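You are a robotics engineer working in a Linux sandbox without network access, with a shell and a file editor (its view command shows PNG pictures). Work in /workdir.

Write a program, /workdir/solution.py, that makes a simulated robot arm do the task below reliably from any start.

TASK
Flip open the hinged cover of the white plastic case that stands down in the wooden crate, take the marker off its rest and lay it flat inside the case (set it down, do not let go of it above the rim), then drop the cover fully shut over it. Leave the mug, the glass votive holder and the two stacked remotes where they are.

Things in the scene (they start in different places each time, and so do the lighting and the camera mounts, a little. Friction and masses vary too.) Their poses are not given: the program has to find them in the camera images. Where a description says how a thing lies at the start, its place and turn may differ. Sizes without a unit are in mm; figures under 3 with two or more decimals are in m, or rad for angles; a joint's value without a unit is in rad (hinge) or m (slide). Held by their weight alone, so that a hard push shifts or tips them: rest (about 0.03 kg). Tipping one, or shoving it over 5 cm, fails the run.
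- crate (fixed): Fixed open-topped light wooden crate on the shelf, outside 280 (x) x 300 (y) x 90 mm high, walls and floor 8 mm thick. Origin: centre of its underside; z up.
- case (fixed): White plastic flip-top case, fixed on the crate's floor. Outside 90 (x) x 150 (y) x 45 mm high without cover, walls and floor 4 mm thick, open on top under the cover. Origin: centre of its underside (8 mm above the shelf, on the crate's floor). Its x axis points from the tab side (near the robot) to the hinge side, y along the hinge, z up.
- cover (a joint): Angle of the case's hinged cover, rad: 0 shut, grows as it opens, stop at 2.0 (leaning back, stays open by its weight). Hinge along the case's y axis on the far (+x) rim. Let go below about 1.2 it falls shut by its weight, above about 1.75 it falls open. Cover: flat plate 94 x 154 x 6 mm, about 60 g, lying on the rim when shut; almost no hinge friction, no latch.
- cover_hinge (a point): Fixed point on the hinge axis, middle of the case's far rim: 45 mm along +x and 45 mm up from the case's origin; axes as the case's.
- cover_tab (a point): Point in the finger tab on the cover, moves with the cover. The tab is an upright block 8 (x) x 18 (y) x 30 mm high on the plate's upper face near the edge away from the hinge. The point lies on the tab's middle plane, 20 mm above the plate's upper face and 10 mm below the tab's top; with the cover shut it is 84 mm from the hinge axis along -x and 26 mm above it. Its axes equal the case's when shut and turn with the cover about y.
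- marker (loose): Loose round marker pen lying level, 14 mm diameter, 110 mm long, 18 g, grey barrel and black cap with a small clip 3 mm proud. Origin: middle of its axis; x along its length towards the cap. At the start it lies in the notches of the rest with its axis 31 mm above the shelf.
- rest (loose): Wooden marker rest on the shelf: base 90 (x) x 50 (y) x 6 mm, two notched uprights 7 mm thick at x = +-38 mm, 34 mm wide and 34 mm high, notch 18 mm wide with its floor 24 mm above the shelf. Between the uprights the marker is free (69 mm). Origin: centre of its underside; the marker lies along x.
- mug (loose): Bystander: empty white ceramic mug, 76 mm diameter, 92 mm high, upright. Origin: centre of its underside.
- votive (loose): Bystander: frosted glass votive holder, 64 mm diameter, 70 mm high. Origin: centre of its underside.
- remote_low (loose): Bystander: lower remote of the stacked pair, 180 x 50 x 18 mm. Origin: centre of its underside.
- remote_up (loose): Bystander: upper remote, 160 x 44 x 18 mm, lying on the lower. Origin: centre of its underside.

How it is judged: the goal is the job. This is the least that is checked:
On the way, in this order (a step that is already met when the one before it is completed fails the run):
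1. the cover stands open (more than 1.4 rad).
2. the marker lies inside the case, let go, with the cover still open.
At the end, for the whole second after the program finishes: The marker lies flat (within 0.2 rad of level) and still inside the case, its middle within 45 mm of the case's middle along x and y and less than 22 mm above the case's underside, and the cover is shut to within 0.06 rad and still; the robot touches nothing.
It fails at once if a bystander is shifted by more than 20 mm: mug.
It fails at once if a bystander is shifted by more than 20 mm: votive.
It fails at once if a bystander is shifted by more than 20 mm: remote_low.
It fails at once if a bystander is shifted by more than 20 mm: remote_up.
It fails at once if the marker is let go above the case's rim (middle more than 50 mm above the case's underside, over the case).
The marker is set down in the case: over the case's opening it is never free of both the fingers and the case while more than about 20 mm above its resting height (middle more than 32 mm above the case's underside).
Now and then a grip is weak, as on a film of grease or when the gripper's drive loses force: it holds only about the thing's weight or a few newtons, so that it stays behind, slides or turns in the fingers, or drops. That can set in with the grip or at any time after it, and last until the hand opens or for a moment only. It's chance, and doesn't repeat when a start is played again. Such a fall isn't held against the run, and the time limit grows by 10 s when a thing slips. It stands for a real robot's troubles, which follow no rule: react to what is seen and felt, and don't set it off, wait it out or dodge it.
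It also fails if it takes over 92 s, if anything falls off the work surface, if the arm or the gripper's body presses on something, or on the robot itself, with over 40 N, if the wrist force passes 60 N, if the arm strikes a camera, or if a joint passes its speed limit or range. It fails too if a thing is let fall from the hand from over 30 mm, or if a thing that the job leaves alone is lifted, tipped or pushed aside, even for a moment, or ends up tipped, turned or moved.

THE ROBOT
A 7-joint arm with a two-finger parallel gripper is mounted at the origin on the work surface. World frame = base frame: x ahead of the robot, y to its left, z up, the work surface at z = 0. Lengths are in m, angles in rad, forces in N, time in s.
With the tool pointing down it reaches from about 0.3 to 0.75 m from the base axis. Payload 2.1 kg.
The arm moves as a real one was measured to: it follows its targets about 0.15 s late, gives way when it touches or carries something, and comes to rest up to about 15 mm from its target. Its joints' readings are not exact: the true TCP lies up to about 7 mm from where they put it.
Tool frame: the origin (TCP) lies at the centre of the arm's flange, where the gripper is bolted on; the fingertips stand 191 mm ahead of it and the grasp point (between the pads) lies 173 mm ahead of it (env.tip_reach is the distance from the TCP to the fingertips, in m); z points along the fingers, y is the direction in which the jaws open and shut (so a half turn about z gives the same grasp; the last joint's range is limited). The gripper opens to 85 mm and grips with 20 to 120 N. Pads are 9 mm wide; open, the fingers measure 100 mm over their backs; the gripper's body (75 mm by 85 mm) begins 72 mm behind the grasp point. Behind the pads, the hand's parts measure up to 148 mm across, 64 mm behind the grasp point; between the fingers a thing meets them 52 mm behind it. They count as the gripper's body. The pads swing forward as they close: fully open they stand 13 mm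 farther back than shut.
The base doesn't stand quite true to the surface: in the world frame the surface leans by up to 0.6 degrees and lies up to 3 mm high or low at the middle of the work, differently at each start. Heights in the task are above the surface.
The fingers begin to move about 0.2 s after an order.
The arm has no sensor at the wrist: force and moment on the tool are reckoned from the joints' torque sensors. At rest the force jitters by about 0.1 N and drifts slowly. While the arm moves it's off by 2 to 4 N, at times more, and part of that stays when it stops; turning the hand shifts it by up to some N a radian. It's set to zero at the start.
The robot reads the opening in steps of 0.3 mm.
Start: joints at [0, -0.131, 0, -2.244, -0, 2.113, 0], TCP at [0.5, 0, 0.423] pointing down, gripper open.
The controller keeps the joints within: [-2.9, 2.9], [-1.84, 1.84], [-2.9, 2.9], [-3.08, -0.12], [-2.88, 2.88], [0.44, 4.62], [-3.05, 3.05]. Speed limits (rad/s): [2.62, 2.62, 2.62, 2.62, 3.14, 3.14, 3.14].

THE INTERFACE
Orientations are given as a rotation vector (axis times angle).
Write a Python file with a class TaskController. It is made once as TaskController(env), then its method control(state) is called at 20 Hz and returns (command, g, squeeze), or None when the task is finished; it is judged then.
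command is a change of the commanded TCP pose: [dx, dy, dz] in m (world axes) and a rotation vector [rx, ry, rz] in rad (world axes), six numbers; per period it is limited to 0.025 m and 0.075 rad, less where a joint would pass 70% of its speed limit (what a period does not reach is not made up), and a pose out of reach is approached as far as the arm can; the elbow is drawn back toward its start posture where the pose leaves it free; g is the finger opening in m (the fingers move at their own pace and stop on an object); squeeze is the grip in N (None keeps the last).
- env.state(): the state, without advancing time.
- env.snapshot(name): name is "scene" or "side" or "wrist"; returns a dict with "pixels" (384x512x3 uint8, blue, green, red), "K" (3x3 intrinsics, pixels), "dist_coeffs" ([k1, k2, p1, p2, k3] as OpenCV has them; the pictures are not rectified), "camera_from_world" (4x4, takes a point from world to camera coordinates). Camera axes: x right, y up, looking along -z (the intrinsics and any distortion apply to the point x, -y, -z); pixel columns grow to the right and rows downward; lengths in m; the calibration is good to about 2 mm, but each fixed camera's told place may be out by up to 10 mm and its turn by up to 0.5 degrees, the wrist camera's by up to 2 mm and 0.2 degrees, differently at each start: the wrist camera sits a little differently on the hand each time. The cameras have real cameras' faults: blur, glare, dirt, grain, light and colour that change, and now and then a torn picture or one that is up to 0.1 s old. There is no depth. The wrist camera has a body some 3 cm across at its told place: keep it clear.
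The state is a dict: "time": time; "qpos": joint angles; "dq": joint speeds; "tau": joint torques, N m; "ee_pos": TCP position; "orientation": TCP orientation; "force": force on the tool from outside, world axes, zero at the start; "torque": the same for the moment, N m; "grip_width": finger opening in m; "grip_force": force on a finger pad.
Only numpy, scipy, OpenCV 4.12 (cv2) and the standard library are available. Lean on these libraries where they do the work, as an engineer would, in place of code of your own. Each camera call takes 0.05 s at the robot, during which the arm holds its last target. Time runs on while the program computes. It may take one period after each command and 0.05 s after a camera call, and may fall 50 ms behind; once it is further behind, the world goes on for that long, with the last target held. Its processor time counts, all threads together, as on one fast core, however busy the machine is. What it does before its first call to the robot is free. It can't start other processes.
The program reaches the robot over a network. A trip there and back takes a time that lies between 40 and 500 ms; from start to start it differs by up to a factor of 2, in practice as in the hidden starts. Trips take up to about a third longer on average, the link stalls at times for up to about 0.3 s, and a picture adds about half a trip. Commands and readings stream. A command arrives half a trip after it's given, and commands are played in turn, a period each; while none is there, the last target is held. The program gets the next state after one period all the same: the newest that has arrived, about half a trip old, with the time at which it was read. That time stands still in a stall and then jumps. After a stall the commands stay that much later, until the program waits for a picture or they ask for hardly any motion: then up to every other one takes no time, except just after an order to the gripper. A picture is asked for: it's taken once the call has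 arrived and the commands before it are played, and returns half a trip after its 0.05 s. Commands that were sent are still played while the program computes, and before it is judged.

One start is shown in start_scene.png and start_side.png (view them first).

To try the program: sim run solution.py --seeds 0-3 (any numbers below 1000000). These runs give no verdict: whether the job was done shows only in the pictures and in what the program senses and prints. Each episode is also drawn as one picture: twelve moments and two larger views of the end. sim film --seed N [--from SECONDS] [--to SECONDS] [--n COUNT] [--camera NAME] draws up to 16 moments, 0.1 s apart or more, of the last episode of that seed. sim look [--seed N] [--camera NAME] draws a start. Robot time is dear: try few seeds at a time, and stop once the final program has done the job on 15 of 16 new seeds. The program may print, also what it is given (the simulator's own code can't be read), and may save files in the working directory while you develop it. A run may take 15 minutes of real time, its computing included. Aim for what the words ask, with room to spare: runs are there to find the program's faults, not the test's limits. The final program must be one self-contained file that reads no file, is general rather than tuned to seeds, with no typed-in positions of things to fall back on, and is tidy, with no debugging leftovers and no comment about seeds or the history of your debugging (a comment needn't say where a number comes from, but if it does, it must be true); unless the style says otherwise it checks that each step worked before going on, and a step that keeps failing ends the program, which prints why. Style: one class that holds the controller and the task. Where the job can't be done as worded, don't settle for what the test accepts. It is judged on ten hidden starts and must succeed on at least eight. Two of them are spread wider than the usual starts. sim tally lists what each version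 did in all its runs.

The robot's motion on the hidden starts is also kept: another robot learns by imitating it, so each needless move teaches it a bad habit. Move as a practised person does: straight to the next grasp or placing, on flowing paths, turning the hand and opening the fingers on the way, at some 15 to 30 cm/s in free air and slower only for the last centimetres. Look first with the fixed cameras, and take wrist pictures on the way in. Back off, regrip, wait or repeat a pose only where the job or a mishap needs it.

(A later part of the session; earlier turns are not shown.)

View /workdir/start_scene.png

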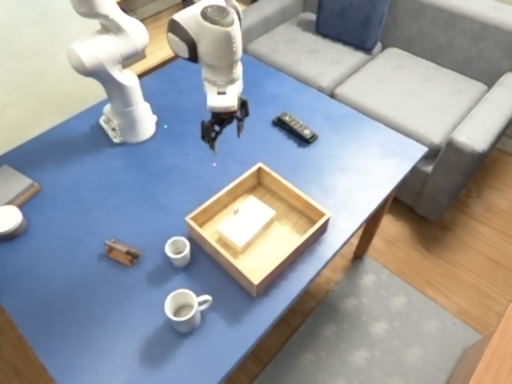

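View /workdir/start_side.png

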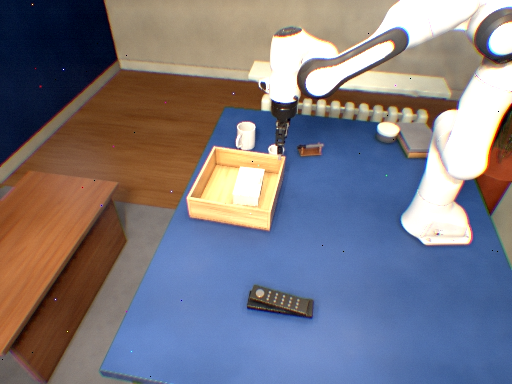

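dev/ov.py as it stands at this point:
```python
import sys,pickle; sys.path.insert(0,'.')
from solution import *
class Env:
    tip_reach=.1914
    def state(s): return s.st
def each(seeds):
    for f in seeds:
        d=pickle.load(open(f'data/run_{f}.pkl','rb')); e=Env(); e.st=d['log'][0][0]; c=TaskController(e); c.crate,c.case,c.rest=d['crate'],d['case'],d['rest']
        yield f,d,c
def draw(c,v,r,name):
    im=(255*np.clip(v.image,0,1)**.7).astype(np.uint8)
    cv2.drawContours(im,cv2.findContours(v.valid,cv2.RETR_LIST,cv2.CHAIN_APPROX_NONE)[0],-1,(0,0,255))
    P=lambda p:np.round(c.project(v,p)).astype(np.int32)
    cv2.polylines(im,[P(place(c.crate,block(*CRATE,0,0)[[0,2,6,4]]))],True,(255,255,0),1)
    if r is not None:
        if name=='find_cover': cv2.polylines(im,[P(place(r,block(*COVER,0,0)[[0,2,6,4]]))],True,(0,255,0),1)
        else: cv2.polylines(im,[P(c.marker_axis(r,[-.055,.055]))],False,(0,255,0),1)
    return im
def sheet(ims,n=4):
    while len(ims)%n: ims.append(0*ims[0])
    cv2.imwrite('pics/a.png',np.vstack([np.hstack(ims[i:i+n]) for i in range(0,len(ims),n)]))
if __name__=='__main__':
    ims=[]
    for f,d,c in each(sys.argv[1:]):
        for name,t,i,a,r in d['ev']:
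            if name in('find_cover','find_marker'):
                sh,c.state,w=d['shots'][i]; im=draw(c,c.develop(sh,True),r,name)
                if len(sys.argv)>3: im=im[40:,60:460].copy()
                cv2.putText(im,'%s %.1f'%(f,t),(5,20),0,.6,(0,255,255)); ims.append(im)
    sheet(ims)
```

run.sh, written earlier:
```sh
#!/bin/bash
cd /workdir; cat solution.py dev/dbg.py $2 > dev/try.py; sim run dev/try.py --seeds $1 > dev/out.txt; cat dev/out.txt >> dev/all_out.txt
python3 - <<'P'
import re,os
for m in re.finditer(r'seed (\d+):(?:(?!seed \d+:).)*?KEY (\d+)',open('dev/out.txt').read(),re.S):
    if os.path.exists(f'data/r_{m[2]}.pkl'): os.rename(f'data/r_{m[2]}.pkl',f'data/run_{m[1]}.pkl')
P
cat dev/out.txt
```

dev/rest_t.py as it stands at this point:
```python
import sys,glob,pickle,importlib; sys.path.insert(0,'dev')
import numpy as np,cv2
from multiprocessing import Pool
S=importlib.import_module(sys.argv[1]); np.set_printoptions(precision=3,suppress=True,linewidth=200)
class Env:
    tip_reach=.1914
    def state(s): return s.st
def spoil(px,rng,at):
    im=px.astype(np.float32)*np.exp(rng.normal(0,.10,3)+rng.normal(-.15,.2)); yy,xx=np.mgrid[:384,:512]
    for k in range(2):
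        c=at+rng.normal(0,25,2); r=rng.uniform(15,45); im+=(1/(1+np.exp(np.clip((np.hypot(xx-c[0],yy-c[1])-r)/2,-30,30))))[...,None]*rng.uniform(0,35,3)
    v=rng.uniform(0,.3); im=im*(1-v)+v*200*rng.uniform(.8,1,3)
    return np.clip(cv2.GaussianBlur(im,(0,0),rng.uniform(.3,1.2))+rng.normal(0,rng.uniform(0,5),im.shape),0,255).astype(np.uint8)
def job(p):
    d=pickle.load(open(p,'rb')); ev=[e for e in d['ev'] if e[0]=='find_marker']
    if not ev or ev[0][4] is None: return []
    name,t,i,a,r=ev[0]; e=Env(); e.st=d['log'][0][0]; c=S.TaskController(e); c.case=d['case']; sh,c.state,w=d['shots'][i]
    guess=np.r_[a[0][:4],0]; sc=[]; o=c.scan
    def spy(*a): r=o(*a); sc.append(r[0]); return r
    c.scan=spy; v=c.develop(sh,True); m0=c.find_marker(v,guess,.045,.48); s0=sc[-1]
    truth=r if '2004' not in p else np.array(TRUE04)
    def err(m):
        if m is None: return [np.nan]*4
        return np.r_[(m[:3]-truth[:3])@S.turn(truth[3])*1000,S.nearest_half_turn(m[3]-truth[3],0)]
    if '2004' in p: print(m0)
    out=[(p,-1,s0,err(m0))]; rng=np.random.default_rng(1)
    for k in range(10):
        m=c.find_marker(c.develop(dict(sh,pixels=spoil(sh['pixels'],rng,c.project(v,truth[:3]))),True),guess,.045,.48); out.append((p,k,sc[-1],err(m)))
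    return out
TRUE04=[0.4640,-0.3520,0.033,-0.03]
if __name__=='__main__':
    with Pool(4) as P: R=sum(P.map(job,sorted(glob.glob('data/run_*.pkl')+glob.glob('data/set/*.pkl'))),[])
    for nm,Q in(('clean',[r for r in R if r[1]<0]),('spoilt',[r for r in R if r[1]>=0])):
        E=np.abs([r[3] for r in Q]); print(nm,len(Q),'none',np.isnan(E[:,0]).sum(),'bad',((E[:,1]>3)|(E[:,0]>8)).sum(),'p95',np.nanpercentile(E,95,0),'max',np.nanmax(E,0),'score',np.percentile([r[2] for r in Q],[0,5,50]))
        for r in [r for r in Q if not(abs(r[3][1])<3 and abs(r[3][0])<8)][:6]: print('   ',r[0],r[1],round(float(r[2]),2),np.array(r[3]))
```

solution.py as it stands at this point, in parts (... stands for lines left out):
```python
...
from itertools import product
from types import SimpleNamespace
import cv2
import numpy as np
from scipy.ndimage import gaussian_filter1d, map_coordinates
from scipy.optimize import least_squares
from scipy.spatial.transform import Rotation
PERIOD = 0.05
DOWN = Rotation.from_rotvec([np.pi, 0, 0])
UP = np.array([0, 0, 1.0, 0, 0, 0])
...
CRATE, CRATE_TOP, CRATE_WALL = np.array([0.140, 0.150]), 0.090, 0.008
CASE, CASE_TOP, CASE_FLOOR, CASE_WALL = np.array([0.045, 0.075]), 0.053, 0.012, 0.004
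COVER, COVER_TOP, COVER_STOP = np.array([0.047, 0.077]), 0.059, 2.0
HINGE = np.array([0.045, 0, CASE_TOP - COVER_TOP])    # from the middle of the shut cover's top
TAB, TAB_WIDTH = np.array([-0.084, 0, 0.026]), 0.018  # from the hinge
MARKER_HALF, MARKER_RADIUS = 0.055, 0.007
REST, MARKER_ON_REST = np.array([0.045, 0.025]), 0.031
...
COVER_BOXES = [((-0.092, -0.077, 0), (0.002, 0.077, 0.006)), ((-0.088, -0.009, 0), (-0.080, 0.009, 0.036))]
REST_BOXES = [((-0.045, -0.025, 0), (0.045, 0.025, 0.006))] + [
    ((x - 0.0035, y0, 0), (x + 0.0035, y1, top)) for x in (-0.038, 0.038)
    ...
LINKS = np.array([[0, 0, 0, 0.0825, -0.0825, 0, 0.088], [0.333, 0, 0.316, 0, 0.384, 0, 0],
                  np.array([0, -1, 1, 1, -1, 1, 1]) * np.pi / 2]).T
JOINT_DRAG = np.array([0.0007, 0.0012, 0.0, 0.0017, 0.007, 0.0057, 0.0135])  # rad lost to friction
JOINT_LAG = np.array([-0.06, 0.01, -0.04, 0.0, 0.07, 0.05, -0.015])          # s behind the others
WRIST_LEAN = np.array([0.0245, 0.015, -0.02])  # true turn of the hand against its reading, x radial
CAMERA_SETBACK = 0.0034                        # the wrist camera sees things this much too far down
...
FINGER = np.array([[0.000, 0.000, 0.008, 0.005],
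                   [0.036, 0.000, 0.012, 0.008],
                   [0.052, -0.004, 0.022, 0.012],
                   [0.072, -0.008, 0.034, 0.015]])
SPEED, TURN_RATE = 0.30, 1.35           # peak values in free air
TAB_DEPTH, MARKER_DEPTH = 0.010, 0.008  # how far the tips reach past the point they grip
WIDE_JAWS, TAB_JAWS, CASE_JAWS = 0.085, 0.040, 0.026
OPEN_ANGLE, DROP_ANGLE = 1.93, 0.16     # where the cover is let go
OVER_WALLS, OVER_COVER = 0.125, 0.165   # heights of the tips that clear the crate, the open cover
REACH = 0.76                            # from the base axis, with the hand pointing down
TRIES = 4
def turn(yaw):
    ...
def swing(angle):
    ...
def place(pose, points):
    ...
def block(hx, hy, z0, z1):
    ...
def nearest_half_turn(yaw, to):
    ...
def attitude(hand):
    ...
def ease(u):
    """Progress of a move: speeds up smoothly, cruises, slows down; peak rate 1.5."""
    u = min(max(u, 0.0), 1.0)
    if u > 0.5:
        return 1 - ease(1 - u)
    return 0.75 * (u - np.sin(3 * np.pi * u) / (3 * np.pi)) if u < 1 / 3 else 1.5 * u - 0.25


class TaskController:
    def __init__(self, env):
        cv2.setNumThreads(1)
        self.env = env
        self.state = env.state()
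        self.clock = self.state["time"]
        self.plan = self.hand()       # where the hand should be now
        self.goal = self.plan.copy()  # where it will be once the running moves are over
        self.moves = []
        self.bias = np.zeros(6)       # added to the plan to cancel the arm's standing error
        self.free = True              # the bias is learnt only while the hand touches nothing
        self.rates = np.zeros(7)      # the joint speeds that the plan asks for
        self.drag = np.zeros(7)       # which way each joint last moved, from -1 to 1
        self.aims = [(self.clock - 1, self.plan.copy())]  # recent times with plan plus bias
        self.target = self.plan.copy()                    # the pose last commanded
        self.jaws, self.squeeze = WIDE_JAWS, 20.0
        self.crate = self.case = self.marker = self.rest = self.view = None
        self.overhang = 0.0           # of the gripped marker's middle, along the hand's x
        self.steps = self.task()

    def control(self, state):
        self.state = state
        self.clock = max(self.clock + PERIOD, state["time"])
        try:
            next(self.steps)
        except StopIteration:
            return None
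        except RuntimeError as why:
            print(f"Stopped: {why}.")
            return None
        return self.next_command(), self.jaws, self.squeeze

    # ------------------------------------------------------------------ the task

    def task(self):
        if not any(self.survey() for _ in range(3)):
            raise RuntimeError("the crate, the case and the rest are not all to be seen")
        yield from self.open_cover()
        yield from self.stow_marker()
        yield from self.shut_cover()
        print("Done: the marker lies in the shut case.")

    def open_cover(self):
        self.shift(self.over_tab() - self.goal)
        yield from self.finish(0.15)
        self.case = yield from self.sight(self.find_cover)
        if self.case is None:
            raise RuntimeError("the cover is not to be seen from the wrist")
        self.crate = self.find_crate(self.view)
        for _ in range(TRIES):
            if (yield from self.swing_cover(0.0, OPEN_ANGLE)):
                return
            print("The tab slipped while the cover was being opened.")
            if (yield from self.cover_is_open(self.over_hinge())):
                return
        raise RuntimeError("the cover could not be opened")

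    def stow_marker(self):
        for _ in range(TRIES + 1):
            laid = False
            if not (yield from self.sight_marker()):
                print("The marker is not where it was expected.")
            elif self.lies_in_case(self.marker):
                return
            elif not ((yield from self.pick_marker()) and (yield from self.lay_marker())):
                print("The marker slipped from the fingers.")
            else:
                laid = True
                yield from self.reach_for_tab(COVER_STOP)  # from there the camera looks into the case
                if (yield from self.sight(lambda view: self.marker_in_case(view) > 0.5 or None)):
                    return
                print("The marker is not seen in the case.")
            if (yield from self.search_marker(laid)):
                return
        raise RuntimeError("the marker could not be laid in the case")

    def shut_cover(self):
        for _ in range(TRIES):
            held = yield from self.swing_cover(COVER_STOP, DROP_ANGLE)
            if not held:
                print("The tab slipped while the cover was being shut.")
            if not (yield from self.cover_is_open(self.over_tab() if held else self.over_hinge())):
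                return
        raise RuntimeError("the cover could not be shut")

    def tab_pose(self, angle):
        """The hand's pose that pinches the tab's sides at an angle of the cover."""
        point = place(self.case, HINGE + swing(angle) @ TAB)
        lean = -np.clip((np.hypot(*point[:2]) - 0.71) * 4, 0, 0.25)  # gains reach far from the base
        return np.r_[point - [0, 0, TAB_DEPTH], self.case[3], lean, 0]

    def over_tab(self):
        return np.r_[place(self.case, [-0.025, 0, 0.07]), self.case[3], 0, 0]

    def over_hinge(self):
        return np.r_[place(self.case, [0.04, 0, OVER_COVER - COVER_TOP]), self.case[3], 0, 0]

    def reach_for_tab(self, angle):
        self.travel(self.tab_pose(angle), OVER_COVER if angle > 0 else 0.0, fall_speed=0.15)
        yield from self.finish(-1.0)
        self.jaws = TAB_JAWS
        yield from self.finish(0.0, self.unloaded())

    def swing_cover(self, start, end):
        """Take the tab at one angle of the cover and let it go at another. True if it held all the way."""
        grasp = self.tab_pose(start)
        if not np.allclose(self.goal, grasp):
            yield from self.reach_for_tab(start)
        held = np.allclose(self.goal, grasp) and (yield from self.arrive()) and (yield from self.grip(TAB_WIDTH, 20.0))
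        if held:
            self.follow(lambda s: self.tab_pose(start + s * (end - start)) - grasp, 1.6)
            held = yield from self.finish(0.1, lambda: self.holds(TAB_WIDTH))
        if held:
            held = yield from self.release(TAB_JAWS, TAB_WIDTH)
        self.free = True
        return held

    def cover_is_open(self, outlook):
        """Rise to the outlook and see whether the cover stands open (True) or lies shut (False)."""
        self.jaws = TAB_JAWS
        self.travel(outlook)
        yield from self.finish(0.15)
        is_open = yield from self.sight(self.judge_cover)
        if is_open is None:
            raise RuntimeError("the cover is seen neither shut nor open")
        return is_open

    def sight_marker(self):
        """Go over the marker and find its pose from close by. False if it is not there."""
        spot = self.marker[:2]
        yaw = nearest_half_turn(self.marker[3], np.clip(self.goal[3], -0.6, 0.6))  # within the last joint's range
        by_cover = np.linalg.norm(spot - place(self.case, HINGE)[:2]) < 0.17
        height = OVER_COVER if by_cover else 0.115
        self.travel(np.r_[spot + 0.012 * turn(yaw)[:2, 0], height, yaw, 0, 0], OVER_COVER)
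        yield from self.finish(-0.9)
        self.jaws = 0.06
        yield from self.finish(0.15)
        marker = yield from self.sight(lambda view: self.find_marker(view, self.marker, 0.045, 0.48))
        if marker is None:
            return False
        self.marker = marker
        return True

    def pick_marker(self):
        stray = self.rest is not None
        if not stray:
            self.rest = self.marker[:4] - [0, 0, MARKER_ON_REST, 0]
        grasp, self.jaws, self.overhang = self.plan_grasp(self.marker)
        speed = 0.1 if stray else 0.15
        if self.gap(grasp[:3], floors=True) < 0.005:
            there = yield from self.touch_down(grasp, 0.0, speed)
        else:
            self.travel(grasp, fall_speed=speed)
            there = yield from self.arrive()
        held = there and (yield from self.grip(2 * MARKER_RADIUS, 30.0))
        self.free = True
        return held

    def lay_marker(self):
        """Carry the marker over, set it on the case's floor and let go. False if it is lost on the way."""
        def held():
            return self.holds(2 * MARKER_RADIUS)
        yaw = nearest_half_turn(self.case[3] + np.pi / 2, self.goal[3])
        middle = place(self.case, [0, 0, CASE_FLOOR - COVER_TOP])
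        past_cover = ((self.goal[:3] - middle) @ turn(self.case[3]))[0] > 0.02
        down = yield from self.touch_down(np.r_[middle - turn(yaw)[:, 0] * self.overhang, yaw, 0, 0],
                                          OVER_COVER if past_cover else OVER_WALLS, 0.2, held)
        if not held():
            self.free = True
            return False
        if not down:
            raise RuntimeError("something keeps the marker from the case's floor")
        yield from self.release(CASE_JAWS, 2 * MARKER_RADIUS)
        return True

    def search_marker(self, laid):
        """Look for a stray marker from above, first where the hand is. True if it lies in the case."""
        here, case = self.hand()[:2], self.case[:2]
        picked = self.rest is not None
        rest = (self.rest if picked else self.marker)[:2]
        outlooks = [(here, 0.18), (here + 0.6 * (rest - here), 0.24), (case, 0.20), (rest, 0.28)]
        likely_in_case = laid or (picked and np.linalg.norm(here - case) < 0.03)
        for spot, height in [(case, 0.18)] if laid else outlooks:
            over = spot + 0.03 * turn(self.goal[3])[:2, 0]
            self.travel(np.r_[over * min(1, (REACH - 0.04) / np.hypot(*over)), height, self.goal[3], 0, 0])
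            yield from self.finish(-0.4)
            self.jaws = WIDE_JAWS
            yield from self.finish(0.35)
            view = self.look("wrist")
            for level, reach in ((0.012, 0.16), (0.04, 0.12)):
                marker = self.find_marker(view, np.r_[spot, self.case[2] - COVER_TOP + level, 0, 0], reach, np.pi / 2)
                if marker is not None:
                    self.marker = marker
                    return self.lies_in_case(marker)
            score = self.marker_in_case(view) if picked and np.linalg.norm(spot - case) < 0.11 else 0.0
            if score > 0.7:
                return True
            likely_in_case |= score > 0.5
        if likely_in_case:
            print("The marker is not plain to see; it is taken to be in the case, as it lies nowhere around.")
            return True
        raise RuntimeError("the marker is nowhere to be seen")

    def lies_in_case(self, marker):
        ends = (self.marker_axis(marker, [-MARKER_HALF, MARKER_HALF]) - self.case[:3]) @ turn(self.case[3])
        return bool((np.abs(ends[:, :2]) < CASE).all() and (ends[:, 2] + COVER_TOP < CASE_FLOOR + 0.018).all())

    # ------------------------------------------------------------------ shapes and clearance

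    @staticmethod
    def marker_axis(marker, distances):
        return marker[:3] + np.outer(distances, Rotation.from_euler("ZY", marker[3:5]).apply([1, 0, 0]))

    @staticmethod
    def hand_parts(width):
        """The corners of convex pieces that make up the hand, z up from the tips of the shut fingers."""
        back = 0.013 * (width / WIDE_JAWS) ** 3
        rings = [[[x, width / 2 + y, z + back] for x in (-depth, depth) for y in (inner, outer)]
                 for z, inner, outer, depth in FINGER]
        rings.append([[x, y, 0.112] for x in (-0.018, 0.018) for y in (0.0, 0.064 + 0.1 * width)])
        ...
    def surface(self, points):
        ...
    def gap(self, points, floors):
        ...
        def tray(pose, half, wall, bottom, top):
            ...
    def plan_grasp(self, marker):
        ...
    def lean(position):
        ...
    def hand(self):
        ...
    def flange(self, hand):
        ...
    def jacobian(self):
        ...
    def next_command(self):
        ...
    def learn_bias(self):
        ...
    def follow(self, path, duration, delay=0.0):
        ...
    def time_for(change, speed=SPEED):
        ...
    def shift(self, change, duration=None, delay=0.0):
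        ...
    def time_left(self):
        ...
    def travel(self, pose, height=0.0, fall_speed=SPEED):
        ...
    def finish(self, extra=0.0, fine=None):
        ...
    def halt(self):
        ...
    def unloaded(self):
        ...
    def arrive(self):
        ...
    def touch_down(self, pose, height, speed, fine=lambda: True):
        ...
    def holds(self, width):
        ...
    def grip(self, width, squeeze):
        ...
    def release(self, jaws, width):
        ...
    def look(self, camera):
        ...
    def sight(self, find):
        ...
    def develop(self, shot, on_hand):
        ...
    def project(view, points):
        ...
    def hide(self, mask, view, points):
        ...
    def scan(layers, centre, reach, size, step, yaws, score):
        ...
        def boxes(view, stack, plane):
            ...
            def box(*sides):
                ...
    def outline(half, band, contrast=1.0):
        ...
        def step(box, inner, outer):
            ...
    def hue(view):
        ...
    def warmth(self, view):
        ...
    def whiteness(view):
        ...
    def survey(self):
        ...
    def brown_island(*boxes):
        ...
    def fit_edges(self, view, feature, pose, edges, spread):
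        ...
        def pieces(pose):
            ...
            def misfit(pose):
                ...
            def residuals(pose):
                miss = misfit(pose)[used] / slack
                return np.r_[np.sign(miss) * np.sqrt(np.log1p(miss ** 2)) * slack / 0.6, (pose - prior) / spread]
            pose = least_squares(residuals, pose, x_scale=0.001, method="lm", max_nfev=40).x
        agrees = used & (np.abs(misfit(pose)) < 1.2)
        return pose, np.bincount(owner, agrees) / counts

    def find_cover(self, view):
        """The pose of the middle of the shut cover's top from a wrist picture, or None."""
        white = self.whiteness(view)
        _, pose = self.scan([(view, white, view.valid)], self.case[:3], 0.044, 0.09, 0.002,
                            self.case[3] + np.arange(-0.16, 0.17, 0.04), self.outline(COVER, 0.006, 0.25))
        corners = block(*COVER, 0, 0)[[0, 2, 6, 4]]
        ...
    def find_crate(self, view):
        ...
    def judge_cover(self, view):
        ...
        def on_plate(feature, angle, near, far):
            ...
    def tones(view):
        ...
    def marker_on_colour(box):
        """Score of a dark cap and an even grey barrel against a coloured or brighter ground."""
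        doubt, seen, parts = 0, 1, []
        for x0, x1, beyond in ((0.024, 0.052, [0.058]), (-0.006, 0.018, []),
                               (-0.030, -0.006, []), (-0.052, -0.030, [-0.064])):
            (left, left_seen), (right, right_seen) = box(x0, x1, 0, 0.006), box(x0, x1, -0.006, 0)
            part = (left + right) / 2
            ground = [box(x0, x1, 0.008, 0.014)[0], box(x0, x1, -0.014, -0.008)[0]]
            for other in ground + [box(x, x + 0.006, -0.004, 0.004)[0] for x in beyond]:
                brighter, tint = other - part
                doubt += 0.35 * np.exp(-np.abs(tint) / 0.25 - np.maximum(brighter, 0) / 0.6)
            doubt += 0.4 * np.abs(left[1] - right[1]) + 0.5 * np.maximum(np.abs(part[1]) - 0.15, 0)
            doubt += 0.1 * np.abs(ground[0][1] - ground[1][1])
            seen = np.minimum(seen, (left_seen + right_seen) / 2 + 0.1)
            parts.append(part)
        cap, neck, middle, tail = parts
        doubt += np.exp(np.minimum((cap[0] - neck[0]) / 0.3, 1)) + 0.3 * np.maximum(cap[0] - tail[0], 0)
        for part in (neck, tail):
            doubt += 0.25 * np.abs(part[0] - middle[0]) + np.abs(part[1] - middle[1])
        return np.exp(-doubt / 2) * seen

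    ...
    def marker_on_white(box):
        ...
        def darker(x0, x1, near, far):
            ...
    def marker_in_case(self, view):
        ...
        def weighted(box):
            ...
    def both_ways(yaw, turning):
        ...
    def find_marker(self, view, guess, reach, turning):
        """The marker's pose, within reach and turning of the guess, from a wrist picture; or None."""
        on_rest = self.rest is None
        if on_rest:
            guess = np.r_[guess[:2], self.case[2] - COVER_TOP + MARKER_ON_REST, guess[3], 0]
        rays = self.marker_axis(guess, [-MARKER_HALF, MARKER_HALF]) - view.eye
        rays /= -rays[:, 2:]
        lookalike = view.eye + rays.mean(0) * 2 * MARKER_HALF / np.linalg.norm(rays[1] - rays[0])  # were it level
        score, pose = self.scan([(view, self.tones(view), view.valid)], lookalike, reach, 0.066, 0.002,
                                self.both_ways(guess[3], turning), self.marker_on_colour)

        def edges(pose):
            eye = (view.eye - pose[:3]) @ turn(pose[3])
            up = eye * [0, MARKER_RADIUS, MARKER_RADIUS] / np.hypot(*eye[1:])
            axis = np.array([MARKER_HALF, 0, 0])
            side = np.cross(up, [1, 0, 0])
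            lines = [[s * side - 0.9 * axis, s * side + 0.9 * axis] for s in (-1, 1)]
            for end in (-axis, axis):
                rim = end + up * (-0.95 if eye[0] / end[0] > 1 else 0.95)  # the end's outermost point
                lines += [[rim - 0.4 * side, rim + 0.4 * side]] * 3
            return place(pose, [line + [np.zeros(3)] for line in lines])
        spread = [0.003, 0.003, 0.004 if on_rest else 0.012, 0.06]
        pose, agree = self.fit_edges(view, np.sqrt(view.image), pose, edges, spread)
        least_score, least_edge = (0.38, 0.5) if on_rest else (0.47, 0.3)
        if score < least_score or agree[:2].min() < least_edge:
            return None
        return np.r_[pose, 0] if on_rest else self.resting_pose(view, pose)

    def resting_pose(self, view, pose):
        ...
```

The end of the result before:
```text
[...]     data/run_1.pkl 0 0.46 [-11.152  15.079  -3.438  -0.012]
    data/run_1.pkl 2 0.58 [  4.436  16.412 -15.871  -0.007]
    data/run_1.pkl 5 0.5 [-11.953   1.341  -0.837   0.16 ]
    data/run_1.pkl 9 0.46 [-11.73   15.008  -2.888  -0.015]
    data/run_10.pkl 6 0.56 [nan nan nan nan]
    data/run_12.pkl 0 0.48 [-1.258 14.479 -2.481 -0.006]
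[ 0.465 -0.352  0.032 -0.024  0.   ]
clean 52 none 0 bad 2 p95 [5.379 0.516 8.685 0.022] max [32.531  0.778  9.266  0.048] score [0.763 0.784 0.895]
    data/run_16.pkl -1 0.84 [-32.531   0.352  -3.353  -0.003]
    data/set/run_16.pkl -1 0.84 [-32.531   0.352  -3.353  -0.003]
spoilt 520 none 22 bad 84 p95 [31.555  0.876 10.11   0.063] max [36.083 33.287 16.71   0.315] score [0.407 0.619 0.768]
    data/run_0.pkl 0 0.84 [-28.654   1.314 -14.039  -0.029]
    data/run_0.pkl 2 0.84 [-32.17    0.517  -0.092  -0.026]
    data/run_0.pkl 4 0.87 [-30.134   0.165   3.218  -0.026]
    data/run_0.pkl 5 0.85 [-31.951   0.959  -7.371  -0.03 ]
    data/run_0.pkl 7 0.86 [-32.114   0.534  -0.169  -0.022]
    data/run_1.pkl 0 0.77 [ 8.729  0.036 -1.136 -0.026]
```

```bash
cd /workdir && python3 - <<'E'
s=open('dev/sol_v2.py').read()
def rep(a,b):
    global s
    assert s.count(a)==1,a
    s=s.replace(a,b)
rep('''    @staticmethod
    def marker_on_white(box):''','''    def marker_on_wood(self, box):
        """The same score, but only where the rest's warmer base shows on both flanks of the barrel."""
        left, barrel, right = (box(-0.028, 0.018, *band)[0][1]
                               for band in ((0.008, 0.014), (-0.006, 0.006), (-0.014, -0.008)))
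        return self.marker_on_colour(box) * np.tanh((np.minimum(left, right) - barrel) / 0.2)

    @staticmethod
    def marker_on_white(box):''')
rep("self.both_ways(guess[3], turning), self.marker_on_colour)","self.both_ways(guess[3], turning),\n                                self.marker_on_wood if on_rest else self.marker_on_colour)")
rep("(0.38, 0.5) if on_rest","(0.25, 0.5) if on_rest")
open('dev/cand.py','w').write(s)
rep(" + 0.5 * np.maximum(np.abs(part[1]) - 0.15, 0)","")
open('dev/cand2.py','w').write(s)
E
export OMP_NUM_THREADS=1; sed -i 's/TRUE04=.*/TRUE04=[0.465,-0.352,0.032,-0.024]/; s/+glob.glob(.data\/set\/\*.pkl.)//; s/range(10)/range(16)/; s/\[:6\]/[:14]/' dev/rest_t.py; python3 dev/rest_t.py cand; python3 dev/rest_t.py cand2
```

```text
[ 0.465 -0.352  0.032 -0.023  0.   ]
clean 32 none 0 bad 0 p95 [0.141 0.418 0.437 0.02 ] max [0.236 0.618 0.911 0.023] score [0.43  0.515 0.71 ]
spoilt 512 none 28 bad 37 p95 [10.035  1.004  4.829  0.061] max [17.73   7.732 25.076  0.298] score [0.09  0.281 0.532]
    data/run_1.pkl 5 0.48 [-11.953   1.341  -0.837   0.16 ]
    data/run_1.pkl 15 0.36 [-15.891   0.793  -2.825  -0.025]
    data/run_10.pkl 15 0.5 [10.928 -0.569  4.099 -0.009]
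    data/run_12.pkl 5 0.47 [-9.124 -0.239  1.218 -0.008]
    data/run_12.pkl 6 0.4 [nan nan nan nan]
    data/run_12.pkl 9 0.36 [nan nan nan nan]
    data/run_12.pkl 15 0.39 [-13.769  -7.089  -4.814  -0.273]
    data/run_16.pkl 7 0.52 [13.018  0.117 -2.448 -0.003]
    data/run_16.pkl 15 0.47 [-9.418  0.056 -0.232 -0.001]
    data/run_17.pkl 2 0.55 [17.73   0.642 -8.885 -0.004]
    data/run_17.pkl 15 0.39 [-10.058  -0.392   2.899  -0.004]
    data/run_18.pkl 2 0.36 [-13.147  -2.635  -8.377  -0.255]
    data/run_18.pkl 8 0.27 [-2.033 -4.91  -0.832 -0.241]
    data/run_18.pkl 15 0.39 [-16.09   -5.256  -3.166  -0.226]
[ 0.465 -0.352  0.032 -0.023  0.   ]
clean 32 none 0 bad 0 p95 [0.142 0.415 0.437 0.02 ] max [0.236 0.618 0.911 0.023] score [0.481 0.589 0.721]
spoilt 512 none 22 bad 43 p95 [11.716  1.018  5.416  0.06 ] max [22.44  32.302 15.087  0.331] score [0.09  0.314 0.554]
    data/run_1.pkl 0 0.4 [-19.875   3.278   0.296   0.331]
    data/run_1.pkl 2 0.54 [-16.746  -2.145  -2.449   0.171]
    data/run_1.pkl 5 0.49 [-11.953   1.341  -0.837   0.16 ]
    data/run_1.pkl 15 0.39 [-15.891   0.793  -2.825  -0.025]
    data/run_12.pkl 5 0.47 [-9.124 -0.239  1.218 -0.008]
    data/run_12.pkl 8 0.39 [-8.743 -0.311  0.132 -0.024]
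    data/run_12.pkl 9 0.39 [nan nan nan nan]
    data/run_12.pkl 15 0.44 [-13.769  -7.089  -4.814  -0.273]
    data/run_16.pkl 7 0.52 [13.018  0.117 -2.448 -0.003]
    data/run_16.pkl 15 0.49 [-9.418  0.056 -0.232 -0.001]
    data/run_17.pkl 2 0.55 [17.73   0.642 -8.885 -0.004]
    data/run_17.pkl 15 0.46 [nan nan nan nan]
    data/run_18.pkl 2 0.39 [-22.44   -2.039  -8.96    0.219]
    data/run_18.pkl 8 0.27 [-2.033 -4.91  -0.832 -0.241]
```

```bash
cd /workdir && python3 - <<'E'
base=open('dev/cand.py').read()
a=base.index("    def marker_on_wood"); b=base.index("    @staticmethod\n    def marker_on_white")
body='''    def marker_on_wood(self, box):
        """The same score, but only where the rest's warmer base flanks the marker and the cap starts sharply."""
        cues = []
        for x0, x1 in ((-0.036, -0.012), (-0.006, 0.018)):
            left, barrel, right = (box(x0, x1, *band)[0][1]
                                   for band in ((0.008, 0.014), (-0.006, 0.006), (-0.014, -0.008)))
            cues.append(np.minimum(left, right) - barrel)
        cues.append(box(X0, X1, -0.004, 0.004)[0][0] - box(X2, X3, -0.004, 0.004)[0][0])
        return self.marker_on_colour(box) * np.cbrt(np.prod(np.tanh(np.maximum(cues, 0) / SC), 0))

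'''
for n,(x,sc) in {'c3':((.014,.02,.024,.03),.3),'c4':((.014,.02,.024,.03),.5),'c5':((.012,.018,.022,.028),.3)}.items():
    t=body
    for k,v in zip(('X0','X1','X2','X3','SC'),x+(sc,)): t=t.replace(k,str(v))
    open(f'dev/{n}.py','w').write(base[:a]+t+base[b:])
E
export OMP_NUM_THREADS=1; sed -i 's/\[:14\]/[:5]/' dev/rest_t.py; for n in c3 c4 c5; do python3 dev/rest_t.py $n; done
```

```text
[ 0.465 -0.352  0.032 -0.025  0.   ]
clean 32 none 0 bad 0 p95 [0.246 0.432 0.541 0.02 ] max [0.302 0.618 0.911 0.023] score [0.345 0.474 0.699]
spoilt 512 none 40 bad 10 p95 [0.476 0.602 2.138 0.03 ] max [19.473  8.03  17.041  0.229] score [0.058 0.217 0.484]
    data/run_1.pkl 2 0.36 [ 10.897  -3.249 -11.057  -0.145]
    data/run_1.pkl 8 0.25 [nan nan nan nan]
    data/run_1.pkl 15 0.2 [nan nan nan nan]
    data/run_12.pkl 2 0.41 [ 9.052 -1.634 -6.529 -0.104]
    data/run_12.pkl 15 0.23 [nan nan nan nan]
[ 0.465 -0.352  0.032 -0.025  0.   ]
clean 32 none 0 bad 0 p95 [0.238 0.432 0.541 0.019] max [0.302 0.623 0.671 0.022] score [0.269 0.374 0.644]
spoilt 512 none 89 bad 7 p95 [0.379 0.541 1.464 0.023] max [17.73   3.249 11.057  0.145] score [0.038 0.155 0.392]
    data/run_1.pkl 0 0.22 [nan nan nan nan]
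    data/run_1.pkl 2 0.28 [ 10.897  -3.249 -11.057  -0.145]
    data/run_1.pkl 8 0.18 [nan nan nan nan]
    data/run_1.pkl 9 0.24 [nan nan nan nan]
    data/run_1.pkl 15 0.14 [nan nan nan nan]
[ 0.465 -0.352  0.032 -0.023  0.   ]
clean 32 none 0 bad 0 p95 [0.19  0.427 0.437 0.02 ] max [0.236 0.618 0.911 0.023] score [0.345 0.484 0.702]
spoilt 512 none 39 bad 10 p95 [0.492 0.603 1.992 0.029] max [17.73   8.03  17.041  0.238] score [0.059 0.206 0.49 ]
    data/run_1.pkl 2 0.35 [ 10.897  -3.249 -11.057  -0.145]
    data/run_1.pkl 8 0.24 [nan nan nan nan]
    data/run_1.pkl 15 0.19 [nan nan nan nan]
    data/run_12.pkl 15 0.22 [nan nan nan nan]
    data/run_17.pkl 2 0.51 [17.73   0.642 -8.885 -0.004]
```

```bash
cd /workdir && sed 's/(0.25, 0.5) if on_rest/(0.2, 0.5) if on_rest/' dev/c5.py > solution.py && cp solution.py dev/c6.py && export OMP_NUM_THREADS=1 && python3 dev/rest_t.py c6 | head -3; awk 'length>120' solution.py; diff dev/sol_v2.py solution.py; python3 - <<'E'
import sys,glob,re; sys.path.insert(0,'dev')
from ov import *
res=[]
for f,d,c in each([re.findall(r'\d+',p)[0] for p in glob.glob('data/run_*.pkl')]):
    e=[e for e in d['ev'] if e[0]=='find_cover'][0]; sh,c.state,w=d['shots'][e[2]]; v=c.develop(sh,True); c.rest=None; sc=[]; o=c.scan
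    def spy(*a): r=o(*a); sc.append(r[0]); return r
    c.scan=spy
    for off in([0,0],[-.07,0],[0,-.11]):
        m=c.find_marker(v,np.r_[c.case[:2]+off,.031,0,0],.045,.48); res.append((sc[-1],m is not None))
res=np.array(res); print('no-marker pictures',len(res),'accepted',res[:,1].sum(),'score',np.percentile(res[:,0],[50,95,100]))
E
```

```text
[ 0.465 -0.352  0.032 -0.023  0.   ]
clean 32 none 0 bad 0 p95 [0.19  0.427 0.437 0.02 ] max [0.236 0.618 0.911 0.023] score [0.345 0.484 0.702]
spoilt 512 none 25 bad 14 p95 [1.04  0.615 2.437 0.032] max [17.73   8.03  17.041  0.238] score [0.059 0.206 0.49 ]
807a808,817
>     def marker_on_wood(self, box):
>         """The same score, but only where the rest's warmer base flanks the marker and the cap starts sharply."""
>         cues = []
>         for x0, x1 in ((-0.036, -0.012), (-0.006, 0.018)):
>             left, barrel, right = (box(x0, x1, *band)[0][1]
>                                    for band in ((0.008, 0.014), (-0.006, 0.006), (-0.014, -0.008)))
>             cues.append(np.minimum(left, right) - barrel)
>         cues.append(box(0.012, 0.018, -0.004, 0.004)[0][0] - box(0.022, 0.028, -0.004, 0.004)[0][0])
>         return self.marker_on_colour(box) * np.cbrt(np.prod(np.tanh(np.maximum(cues, 0) / 0.3), 0))
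> 
845c855,856
<                                 self.both_ways(guess[3], turning), self.marker_on_colour)
---
>                                 self.both_ways(guess[3], turning),
>                                 self.marker_on_wood if on_rest else self.marker_on_colour)
859c870
<         least_score, least_edge = (0.38, 0.5) if on_rest else (0.47, 0.3)
---
>         least_score, least_edge = (0.2, 0.5) if on_rest else (0.47, 0.3)
no-marker pictures 96 accepted 0.0 score [0.01552809 0.06022153 0.11908524]
```

```bash
cd /workdir && md5sum solution.py && sim run solution.py --seeds 2004 | head -5; sim tally | tail -1; sim run solution.py --seeds 3000-3007 | tee dev/final1.txt | grep -v drawn; sim tally | tail -1
```

```text
0bb74ffc2197319bf9f06388c4962bcb  solution.py
seed 2004: ran (23.03 s, 0.11 s of it while the program computed)
  peaks (forces smoothed over 0.04 s; joint_speed as a share of its limit): {'wrist_N': 15.81, 'joint_speed': 0.51}
  printed:
    Done: the marker lies in the shut case.
seed 2004 drawn, picture: /workdir/pics/film_161_2004.png
version 16, solution.py as it stands: 1 runs, on seeds 2004; peak wrist force 16 N, highest fall 0 mm, largest shift of a thing to be left alone 0 mm
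seed 3000: ran (21.32 s, 0.13 s of it while the program computed)
  peaks (forces smoothed over 0.04 s; joint_speed as a share of its limit): {'wrist_N': 17.32, 'joint_speed': 0.42}
  printed:
    Done: the marker lies in the shut case.
seed 3001: ran (22.62 s, 0.17 s of it while the program computed)
  peaks (forces smoothed over 0.04 s; joint_speed as a share of its limit): {'wrist_N': 15.88, 'joint_speed': 0.56}
  printed:
    Done: the marker lies in the shut case.
seed 3002: ran (21.57 s, 0.11 s of it while the program computed)
  peaks (forces smoothed over 0.04 s; joint_speed as a share of its limit): {'wrist_N': 6.88, 'joint_speed': 0.46}
  printed:
    Done: the marker lies in the shut case.
seed 3003: ran (22.48 s, 0.11 s of it while the program computed)
  peaks (forces smoothed over 0.04 s; joint_speed as a share of its limit): {'wrist_N': 13.57, 'joint_speed': 0.4}
  printed:
    Done: the marker lies in the shut case.
seed 3004: ran (21.67 s, 0.12 s of it while the program computed)
  peaks (forces smoothed over 0.04 s; joint_speed as a share of its limit): {'wrist_N': 15.39, 'joint_speed': 0.6}
  printed:
    Done: the marker lies in the shut case.
seed 3005: ran (21.0 s, 0.1 s of it while the program computed)
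  peaks (forces smoothed over 0.04 s; joint_speed as a share of its limit): {'wrist_N': 15.31, 'joint_speed': 0.41}
  printed:
    Done: the marker lies in the shut case.
seed 3006: ran (23.2 s, 0.11 s of it while the program computed)
  peaks (forces smoothed over 0.04 s; joint_speed as a share of its limit): {'wrist_N': 12.95, 'joint_speed': 0.45}
  printed:
    Done: the marker lies in the shut case.
seed 3007: ran (21.51 s, 0.12 s of it while the program computed)
  peaks (forces smoothed over 0.04 s; joint_speed as a share of its limit): {'wrist_N': 8.05, 'joint_speed': 0.4}
  printed:
    Done: the marker lies in the shut case.
8 run
version 16, solution.py as it stands: 9 runs, on seeds 2004,3000-3007; peak wrist force 17 N, highest fall 1 mm, largest shift of a thing to be left alone 0 mm
```

```bash
cd /workdir && sim run solution.py --seeds 3008-3015 | tee dev/final2.txt | grep -v drawn; sim tally | tail -1; md5sum solution.py; cat dev/final1.txt dev/final2.txt | python3 -c "
import sys,re,subprocess,cv2,numpy as np
t=sys.stdin.read(); T={int(m[1]):float(m[2]) for m in re.finditer(r'seed (\d+): ran \(([\d.]+)',t)}
P={int(m[1]):m[2] for m in re.finditer(r'seed (\d+) drawn, picture: (\S+)',t)}
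ims=[]
for s in T:
    im=cv2.imread(P[s]); b=im[450:675,900:1200]; R=lambda z:cv2.resize(z,(300,225),interpolation=cv2.INTER_AREA)
    p=subprocess.run(f'sim film --seed {s} --from {T[s]-5.2:.1f} --to {T[s]-5.0:.1f} --n 2 --camera wrist',shell=True,capture_output=True,text=True).stdout.split()[-1]
    r=np.hstack([R(cv2.imread(p)[:,:600]),R(im[675:,:600]),b]); cv2.putText(r,str(s),(100,20),0,.7,(0,255,0),2); ims.append(r)
cv2.imwrite('pics/ends.png',np.vstack([np.hstack(ims[i:i+2]) for i in range(0,16,2)]))"
```

View /workdir/pics/ends.png

```text
seed 3008: ran (23.77 s, 0.13 s of it while the program computed)
  peaks (forces smoothed over 0.04 s; joint_speed as a share of its limit): {'wrist_N': 14.12, 'joint_speed': 0.43}
  printed:
    Done: the marker lies in the shut case.
seed 3009: ran (22.49 s, 0.14 s of it while the program computed)
  peaks (forces smoothed over 0.04 s; joint_speed as a share of its limit): {'wrist_N': 10.73, 'joint_speed': 0.45}
  printed:
    Done: the marker lies in the shut case.
seed 3010: ran (20.97 s, 0.18 s of it while the program computed)
  peaks (forces smoothed over 0.04 s; joint_speed as a share of its limit): {'wrist_N': 12.77, 'joint_speed': 0.42}
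  printed:
    Done: the marker lies in the shut case.
seed 3011: ran (31.05 s, 0.82 s of it while the program computed)
  peaks (forces smoothed over 0.04 s; joint_speed as a share of its limit): {'wrist_N': 12.44, 'joint_speed': 0.59}
  printed:
    The marker slipped from the fingers.
    The marker slipped from the fingers.
    Done: the marker lies in the shut case.
seed 3012: ran (22.86 s, 0.09 s of it while the program computed)
  peaks (forces smoothed over 0.04 s; joint_speed as a share of its limit): {'wrist_N': 13.27, 'joint_speed': 0.41}
  printed:
    Done: the marker lies in the shut case.
seed 3013: ran (24.34 s, 0.12 s of it while the program computed)
  peaks (forces smoothed over 0.04 s; joint_speed as a share of its limit): {'wrist_N': 19.88, 'joint_speed': 0.46}
  printed:
    Done: the marker lies in the shut case.
seed 3014: ran (22.98 s, 0.12 s of it while the program computed)
  peaks (forces smoothed over 0.04 s; joint_speed as a share of its limit): {'wrist_N': 12.96, 'joint_speed': 0.42}
  printed:
    Done: the marker lies in the shut case.
seed 3015: ran (22.0 s, 0.11 s of it while the program computed)
  peaks (forces smoothed over 0.04 s; joint_speed as a share of its limit): {'wrist_N': 9.38, 'joint_speed': 0.41}
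  printed:
    Done: the marker lies in the shut case.
8 run
version 16, solution.py as it stands: 17 runs, on seeds 2004,3000-3015; peak wrist force 20 N, highest fall 2 mm, largest shift of a thing to be left alone 2 mm
0bb74ffc2197319bf9f06388c4962bcb  solution.py
```

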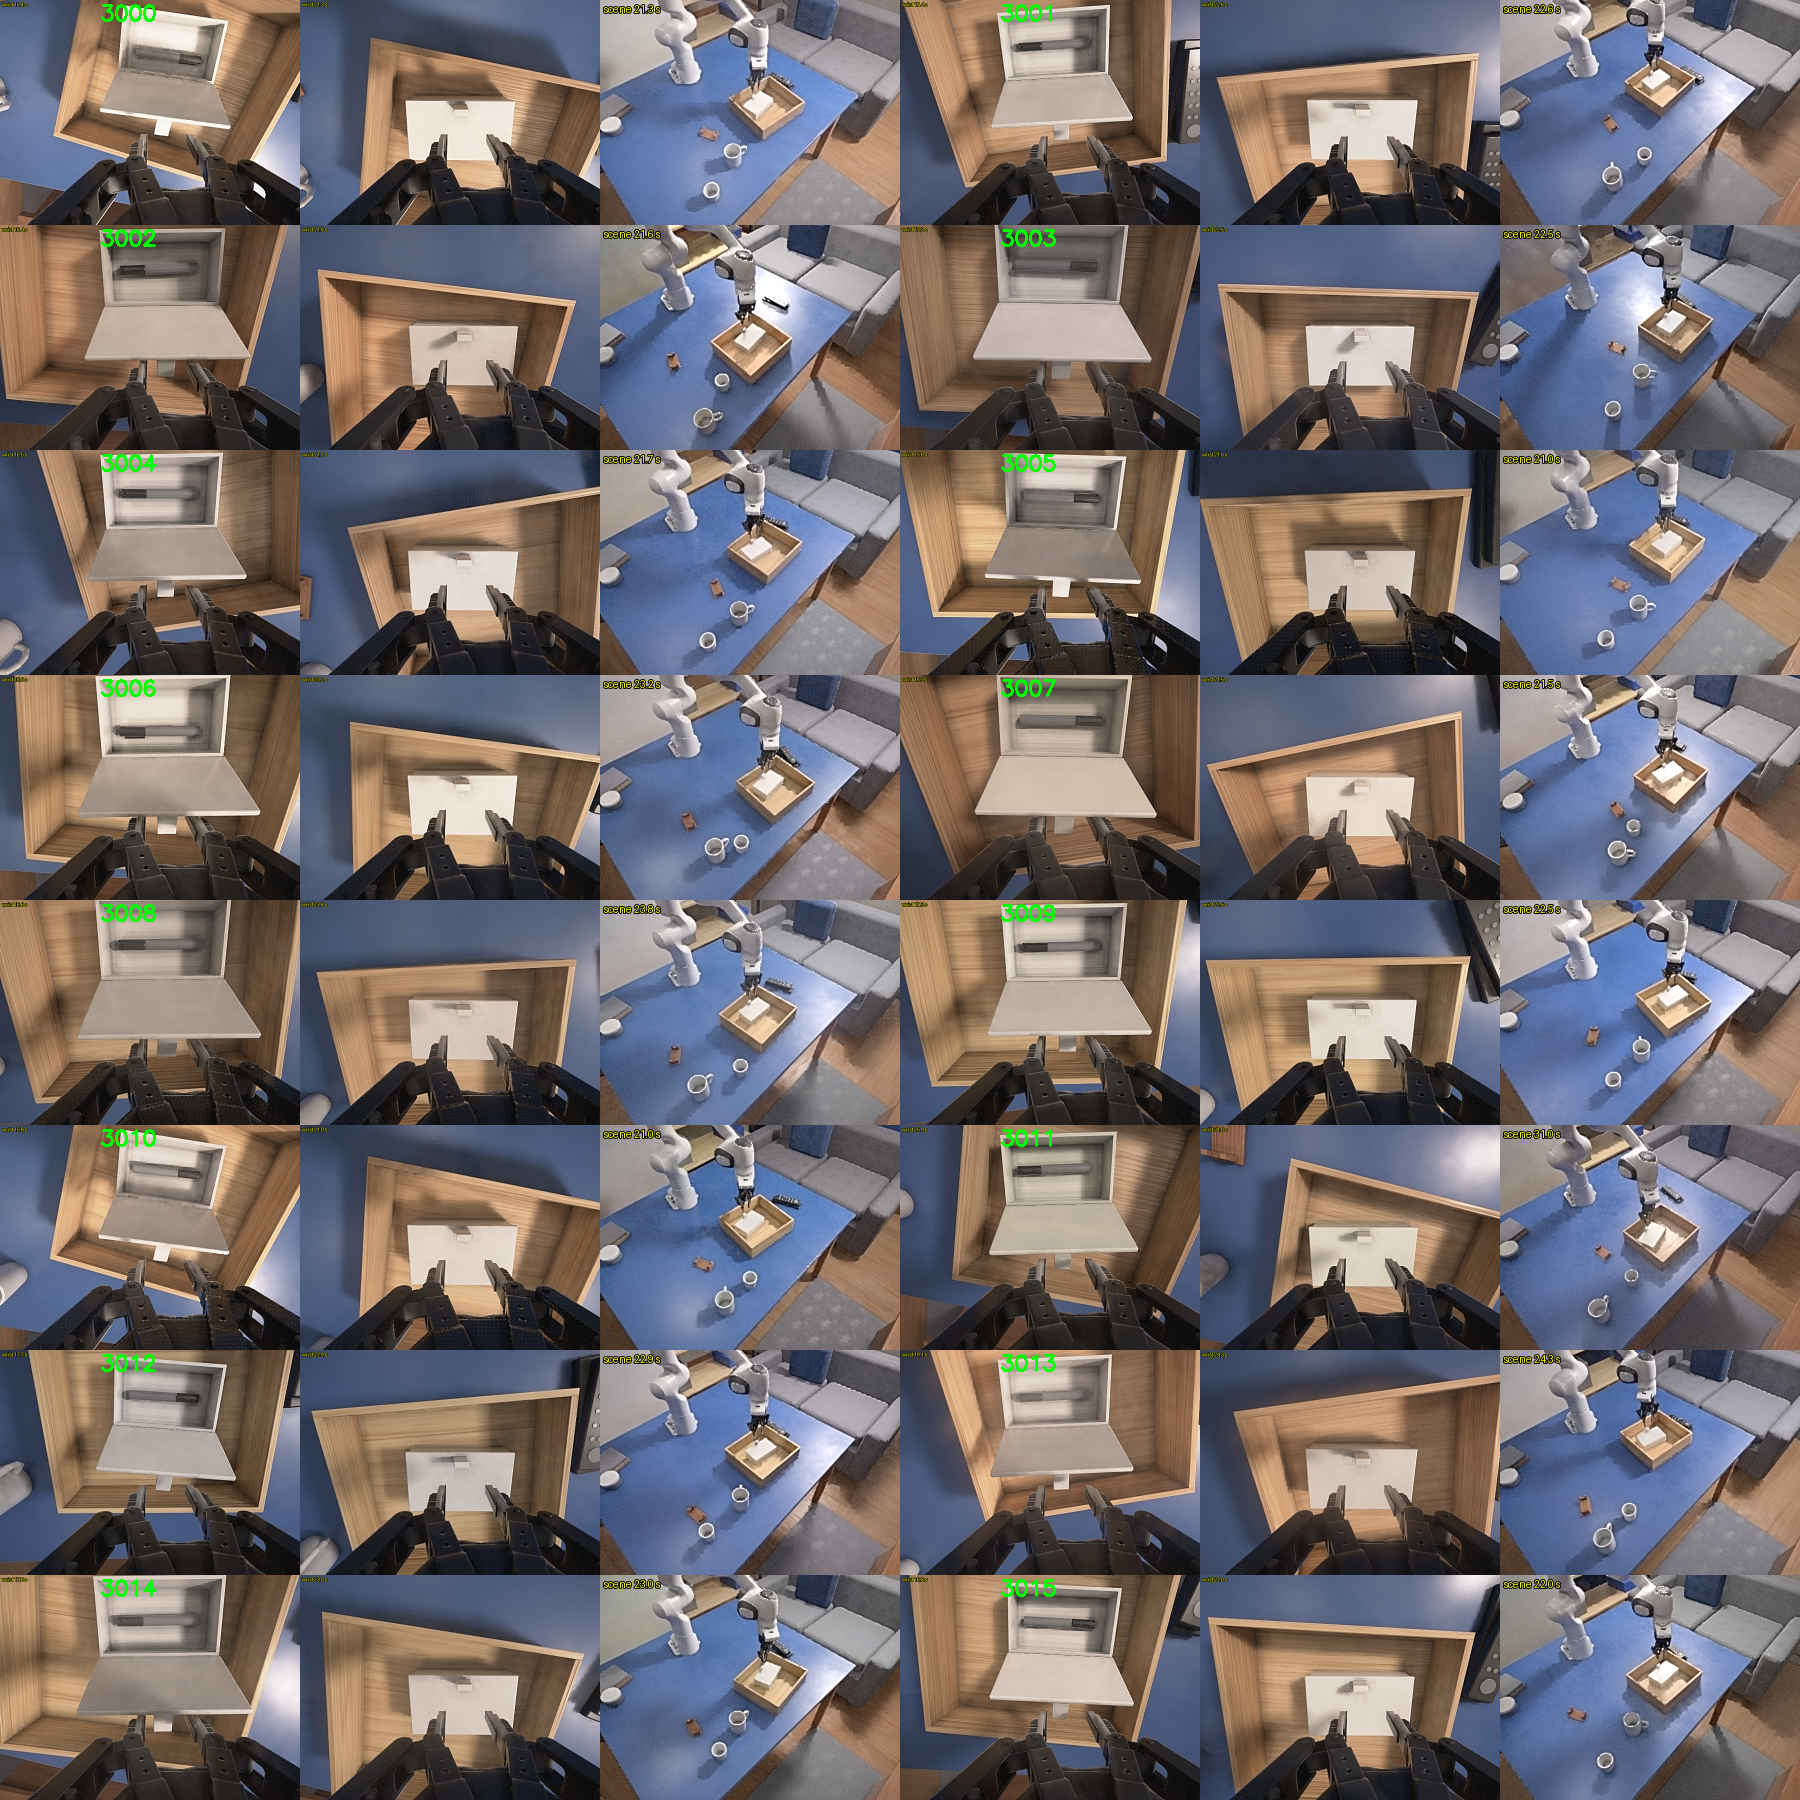

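```bash
cd /workdir && cp $(sim film --seed 3011 --from 8 --to 19.5 --n 16 --camera wrist | awk '{print $2}') pics/a.png; python3 -m pyflakes solution.py 2>&1 | head; grep -n -i -E "seed|debug|open\(|pickle" solution.py
```

View /workdir/pics/a.png

```text
149:            if (yield from self.cover_is_open(self.over_hinge())):
177:            if not (yield from self.cover_is_open(self.over_tab() if held else self.over_hinge())):
213:    def cover_is_open(self, outlook):
```

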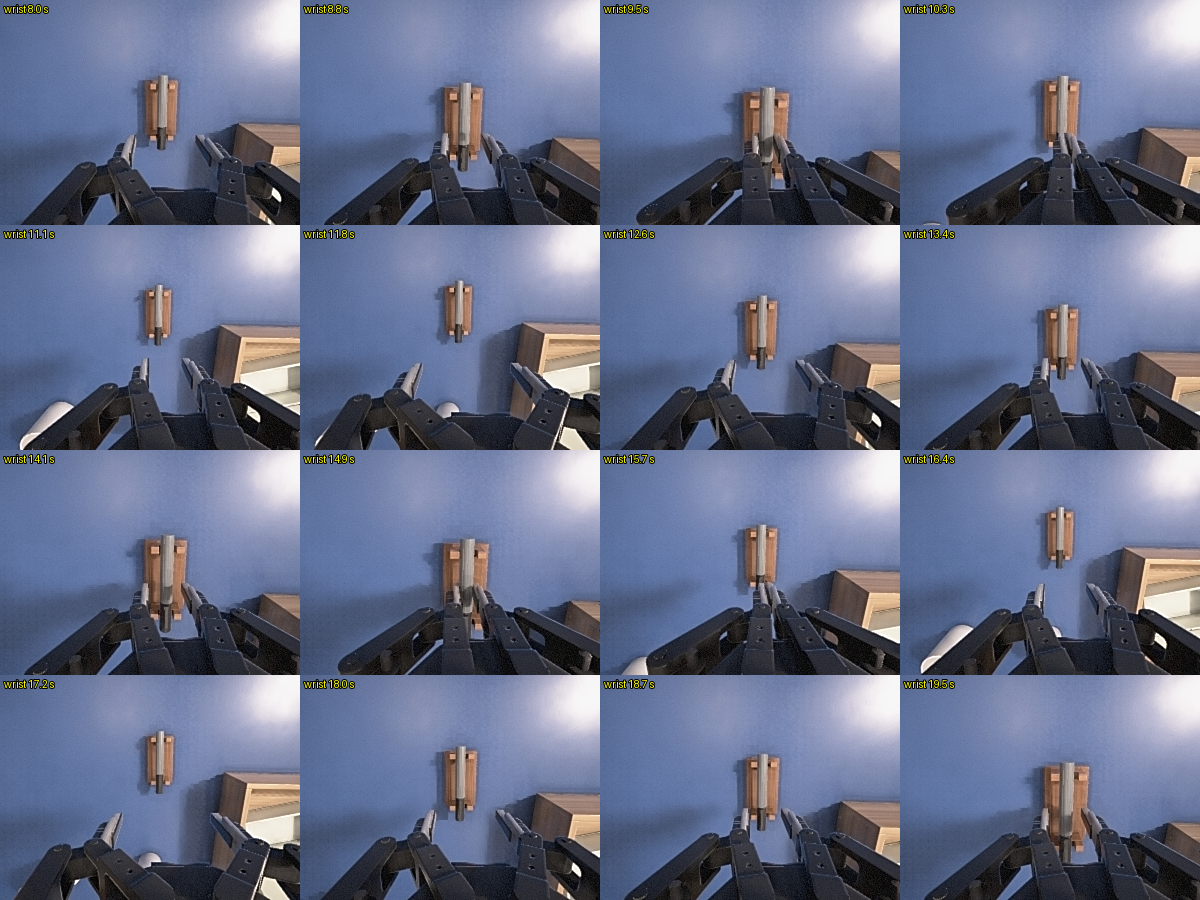

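```bash
cd /workdir && dev/run.sh 3011; md5sum solution.py
```

```text
seed 3011: ran (20.73 s, 0.11 s of it while the program computed)
  peaks (forces smoothed over 0.04 s; joint_speed as a share of its limit): {'wrist_N': 12.22, 'joint_speed': 0.59}
  printed:
    KEY 43711354
    0.41 survey True 
    1.84 find_cover [0.5577 0.0588 0.0614 0.247 ] 
    2.78 arrive True [-3.3  1.2 -2.6]
    3.29 grip True (array([-0.4,  0.8, -0.3]), 0.0169)
    5.38 release True ('', 0.0251)
    7.89 find_marker [ 0.4324 -0.1813  0.0341  0.039   0.    ] 
    7.89 lies_in_case False 
    7.89 plan_grasp (array([ 0.4324, -0.1813,  0.0261,  0.039 ,  0.    ,  0.    ]), 0.032, np.float64(0.0)) 
    8.94 arrive True [-2.   0.5  3.2]
    9.50 grip True (array([-1. , -0.2, -0.7]), 0.0116)
    12.51 touch_down True [-2.6483 -0.9949  2.3093]
    12.94 release True ('', 0.0209)
    15.61 marker_in_case 0.9759171605110168 
    15.80 arrive True [-1.6  2.8 -3.5]
    16.31 grip True (array([ 0.7,  0.1, -1.1]), 0.0169)
    18.45 release True ('', 0.029)
    19.40 find_cover [0.5574 0.0589 0.0616 0.2491] 
    19.40 judge_cover False 
    Done: the marker lies in the shut case.
seed 3011 drawn, picture: /workdir/pics/film_178_3011.png
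1 run
0bb74ffc2197319bf9f06388c4962bcb  solution.py
```

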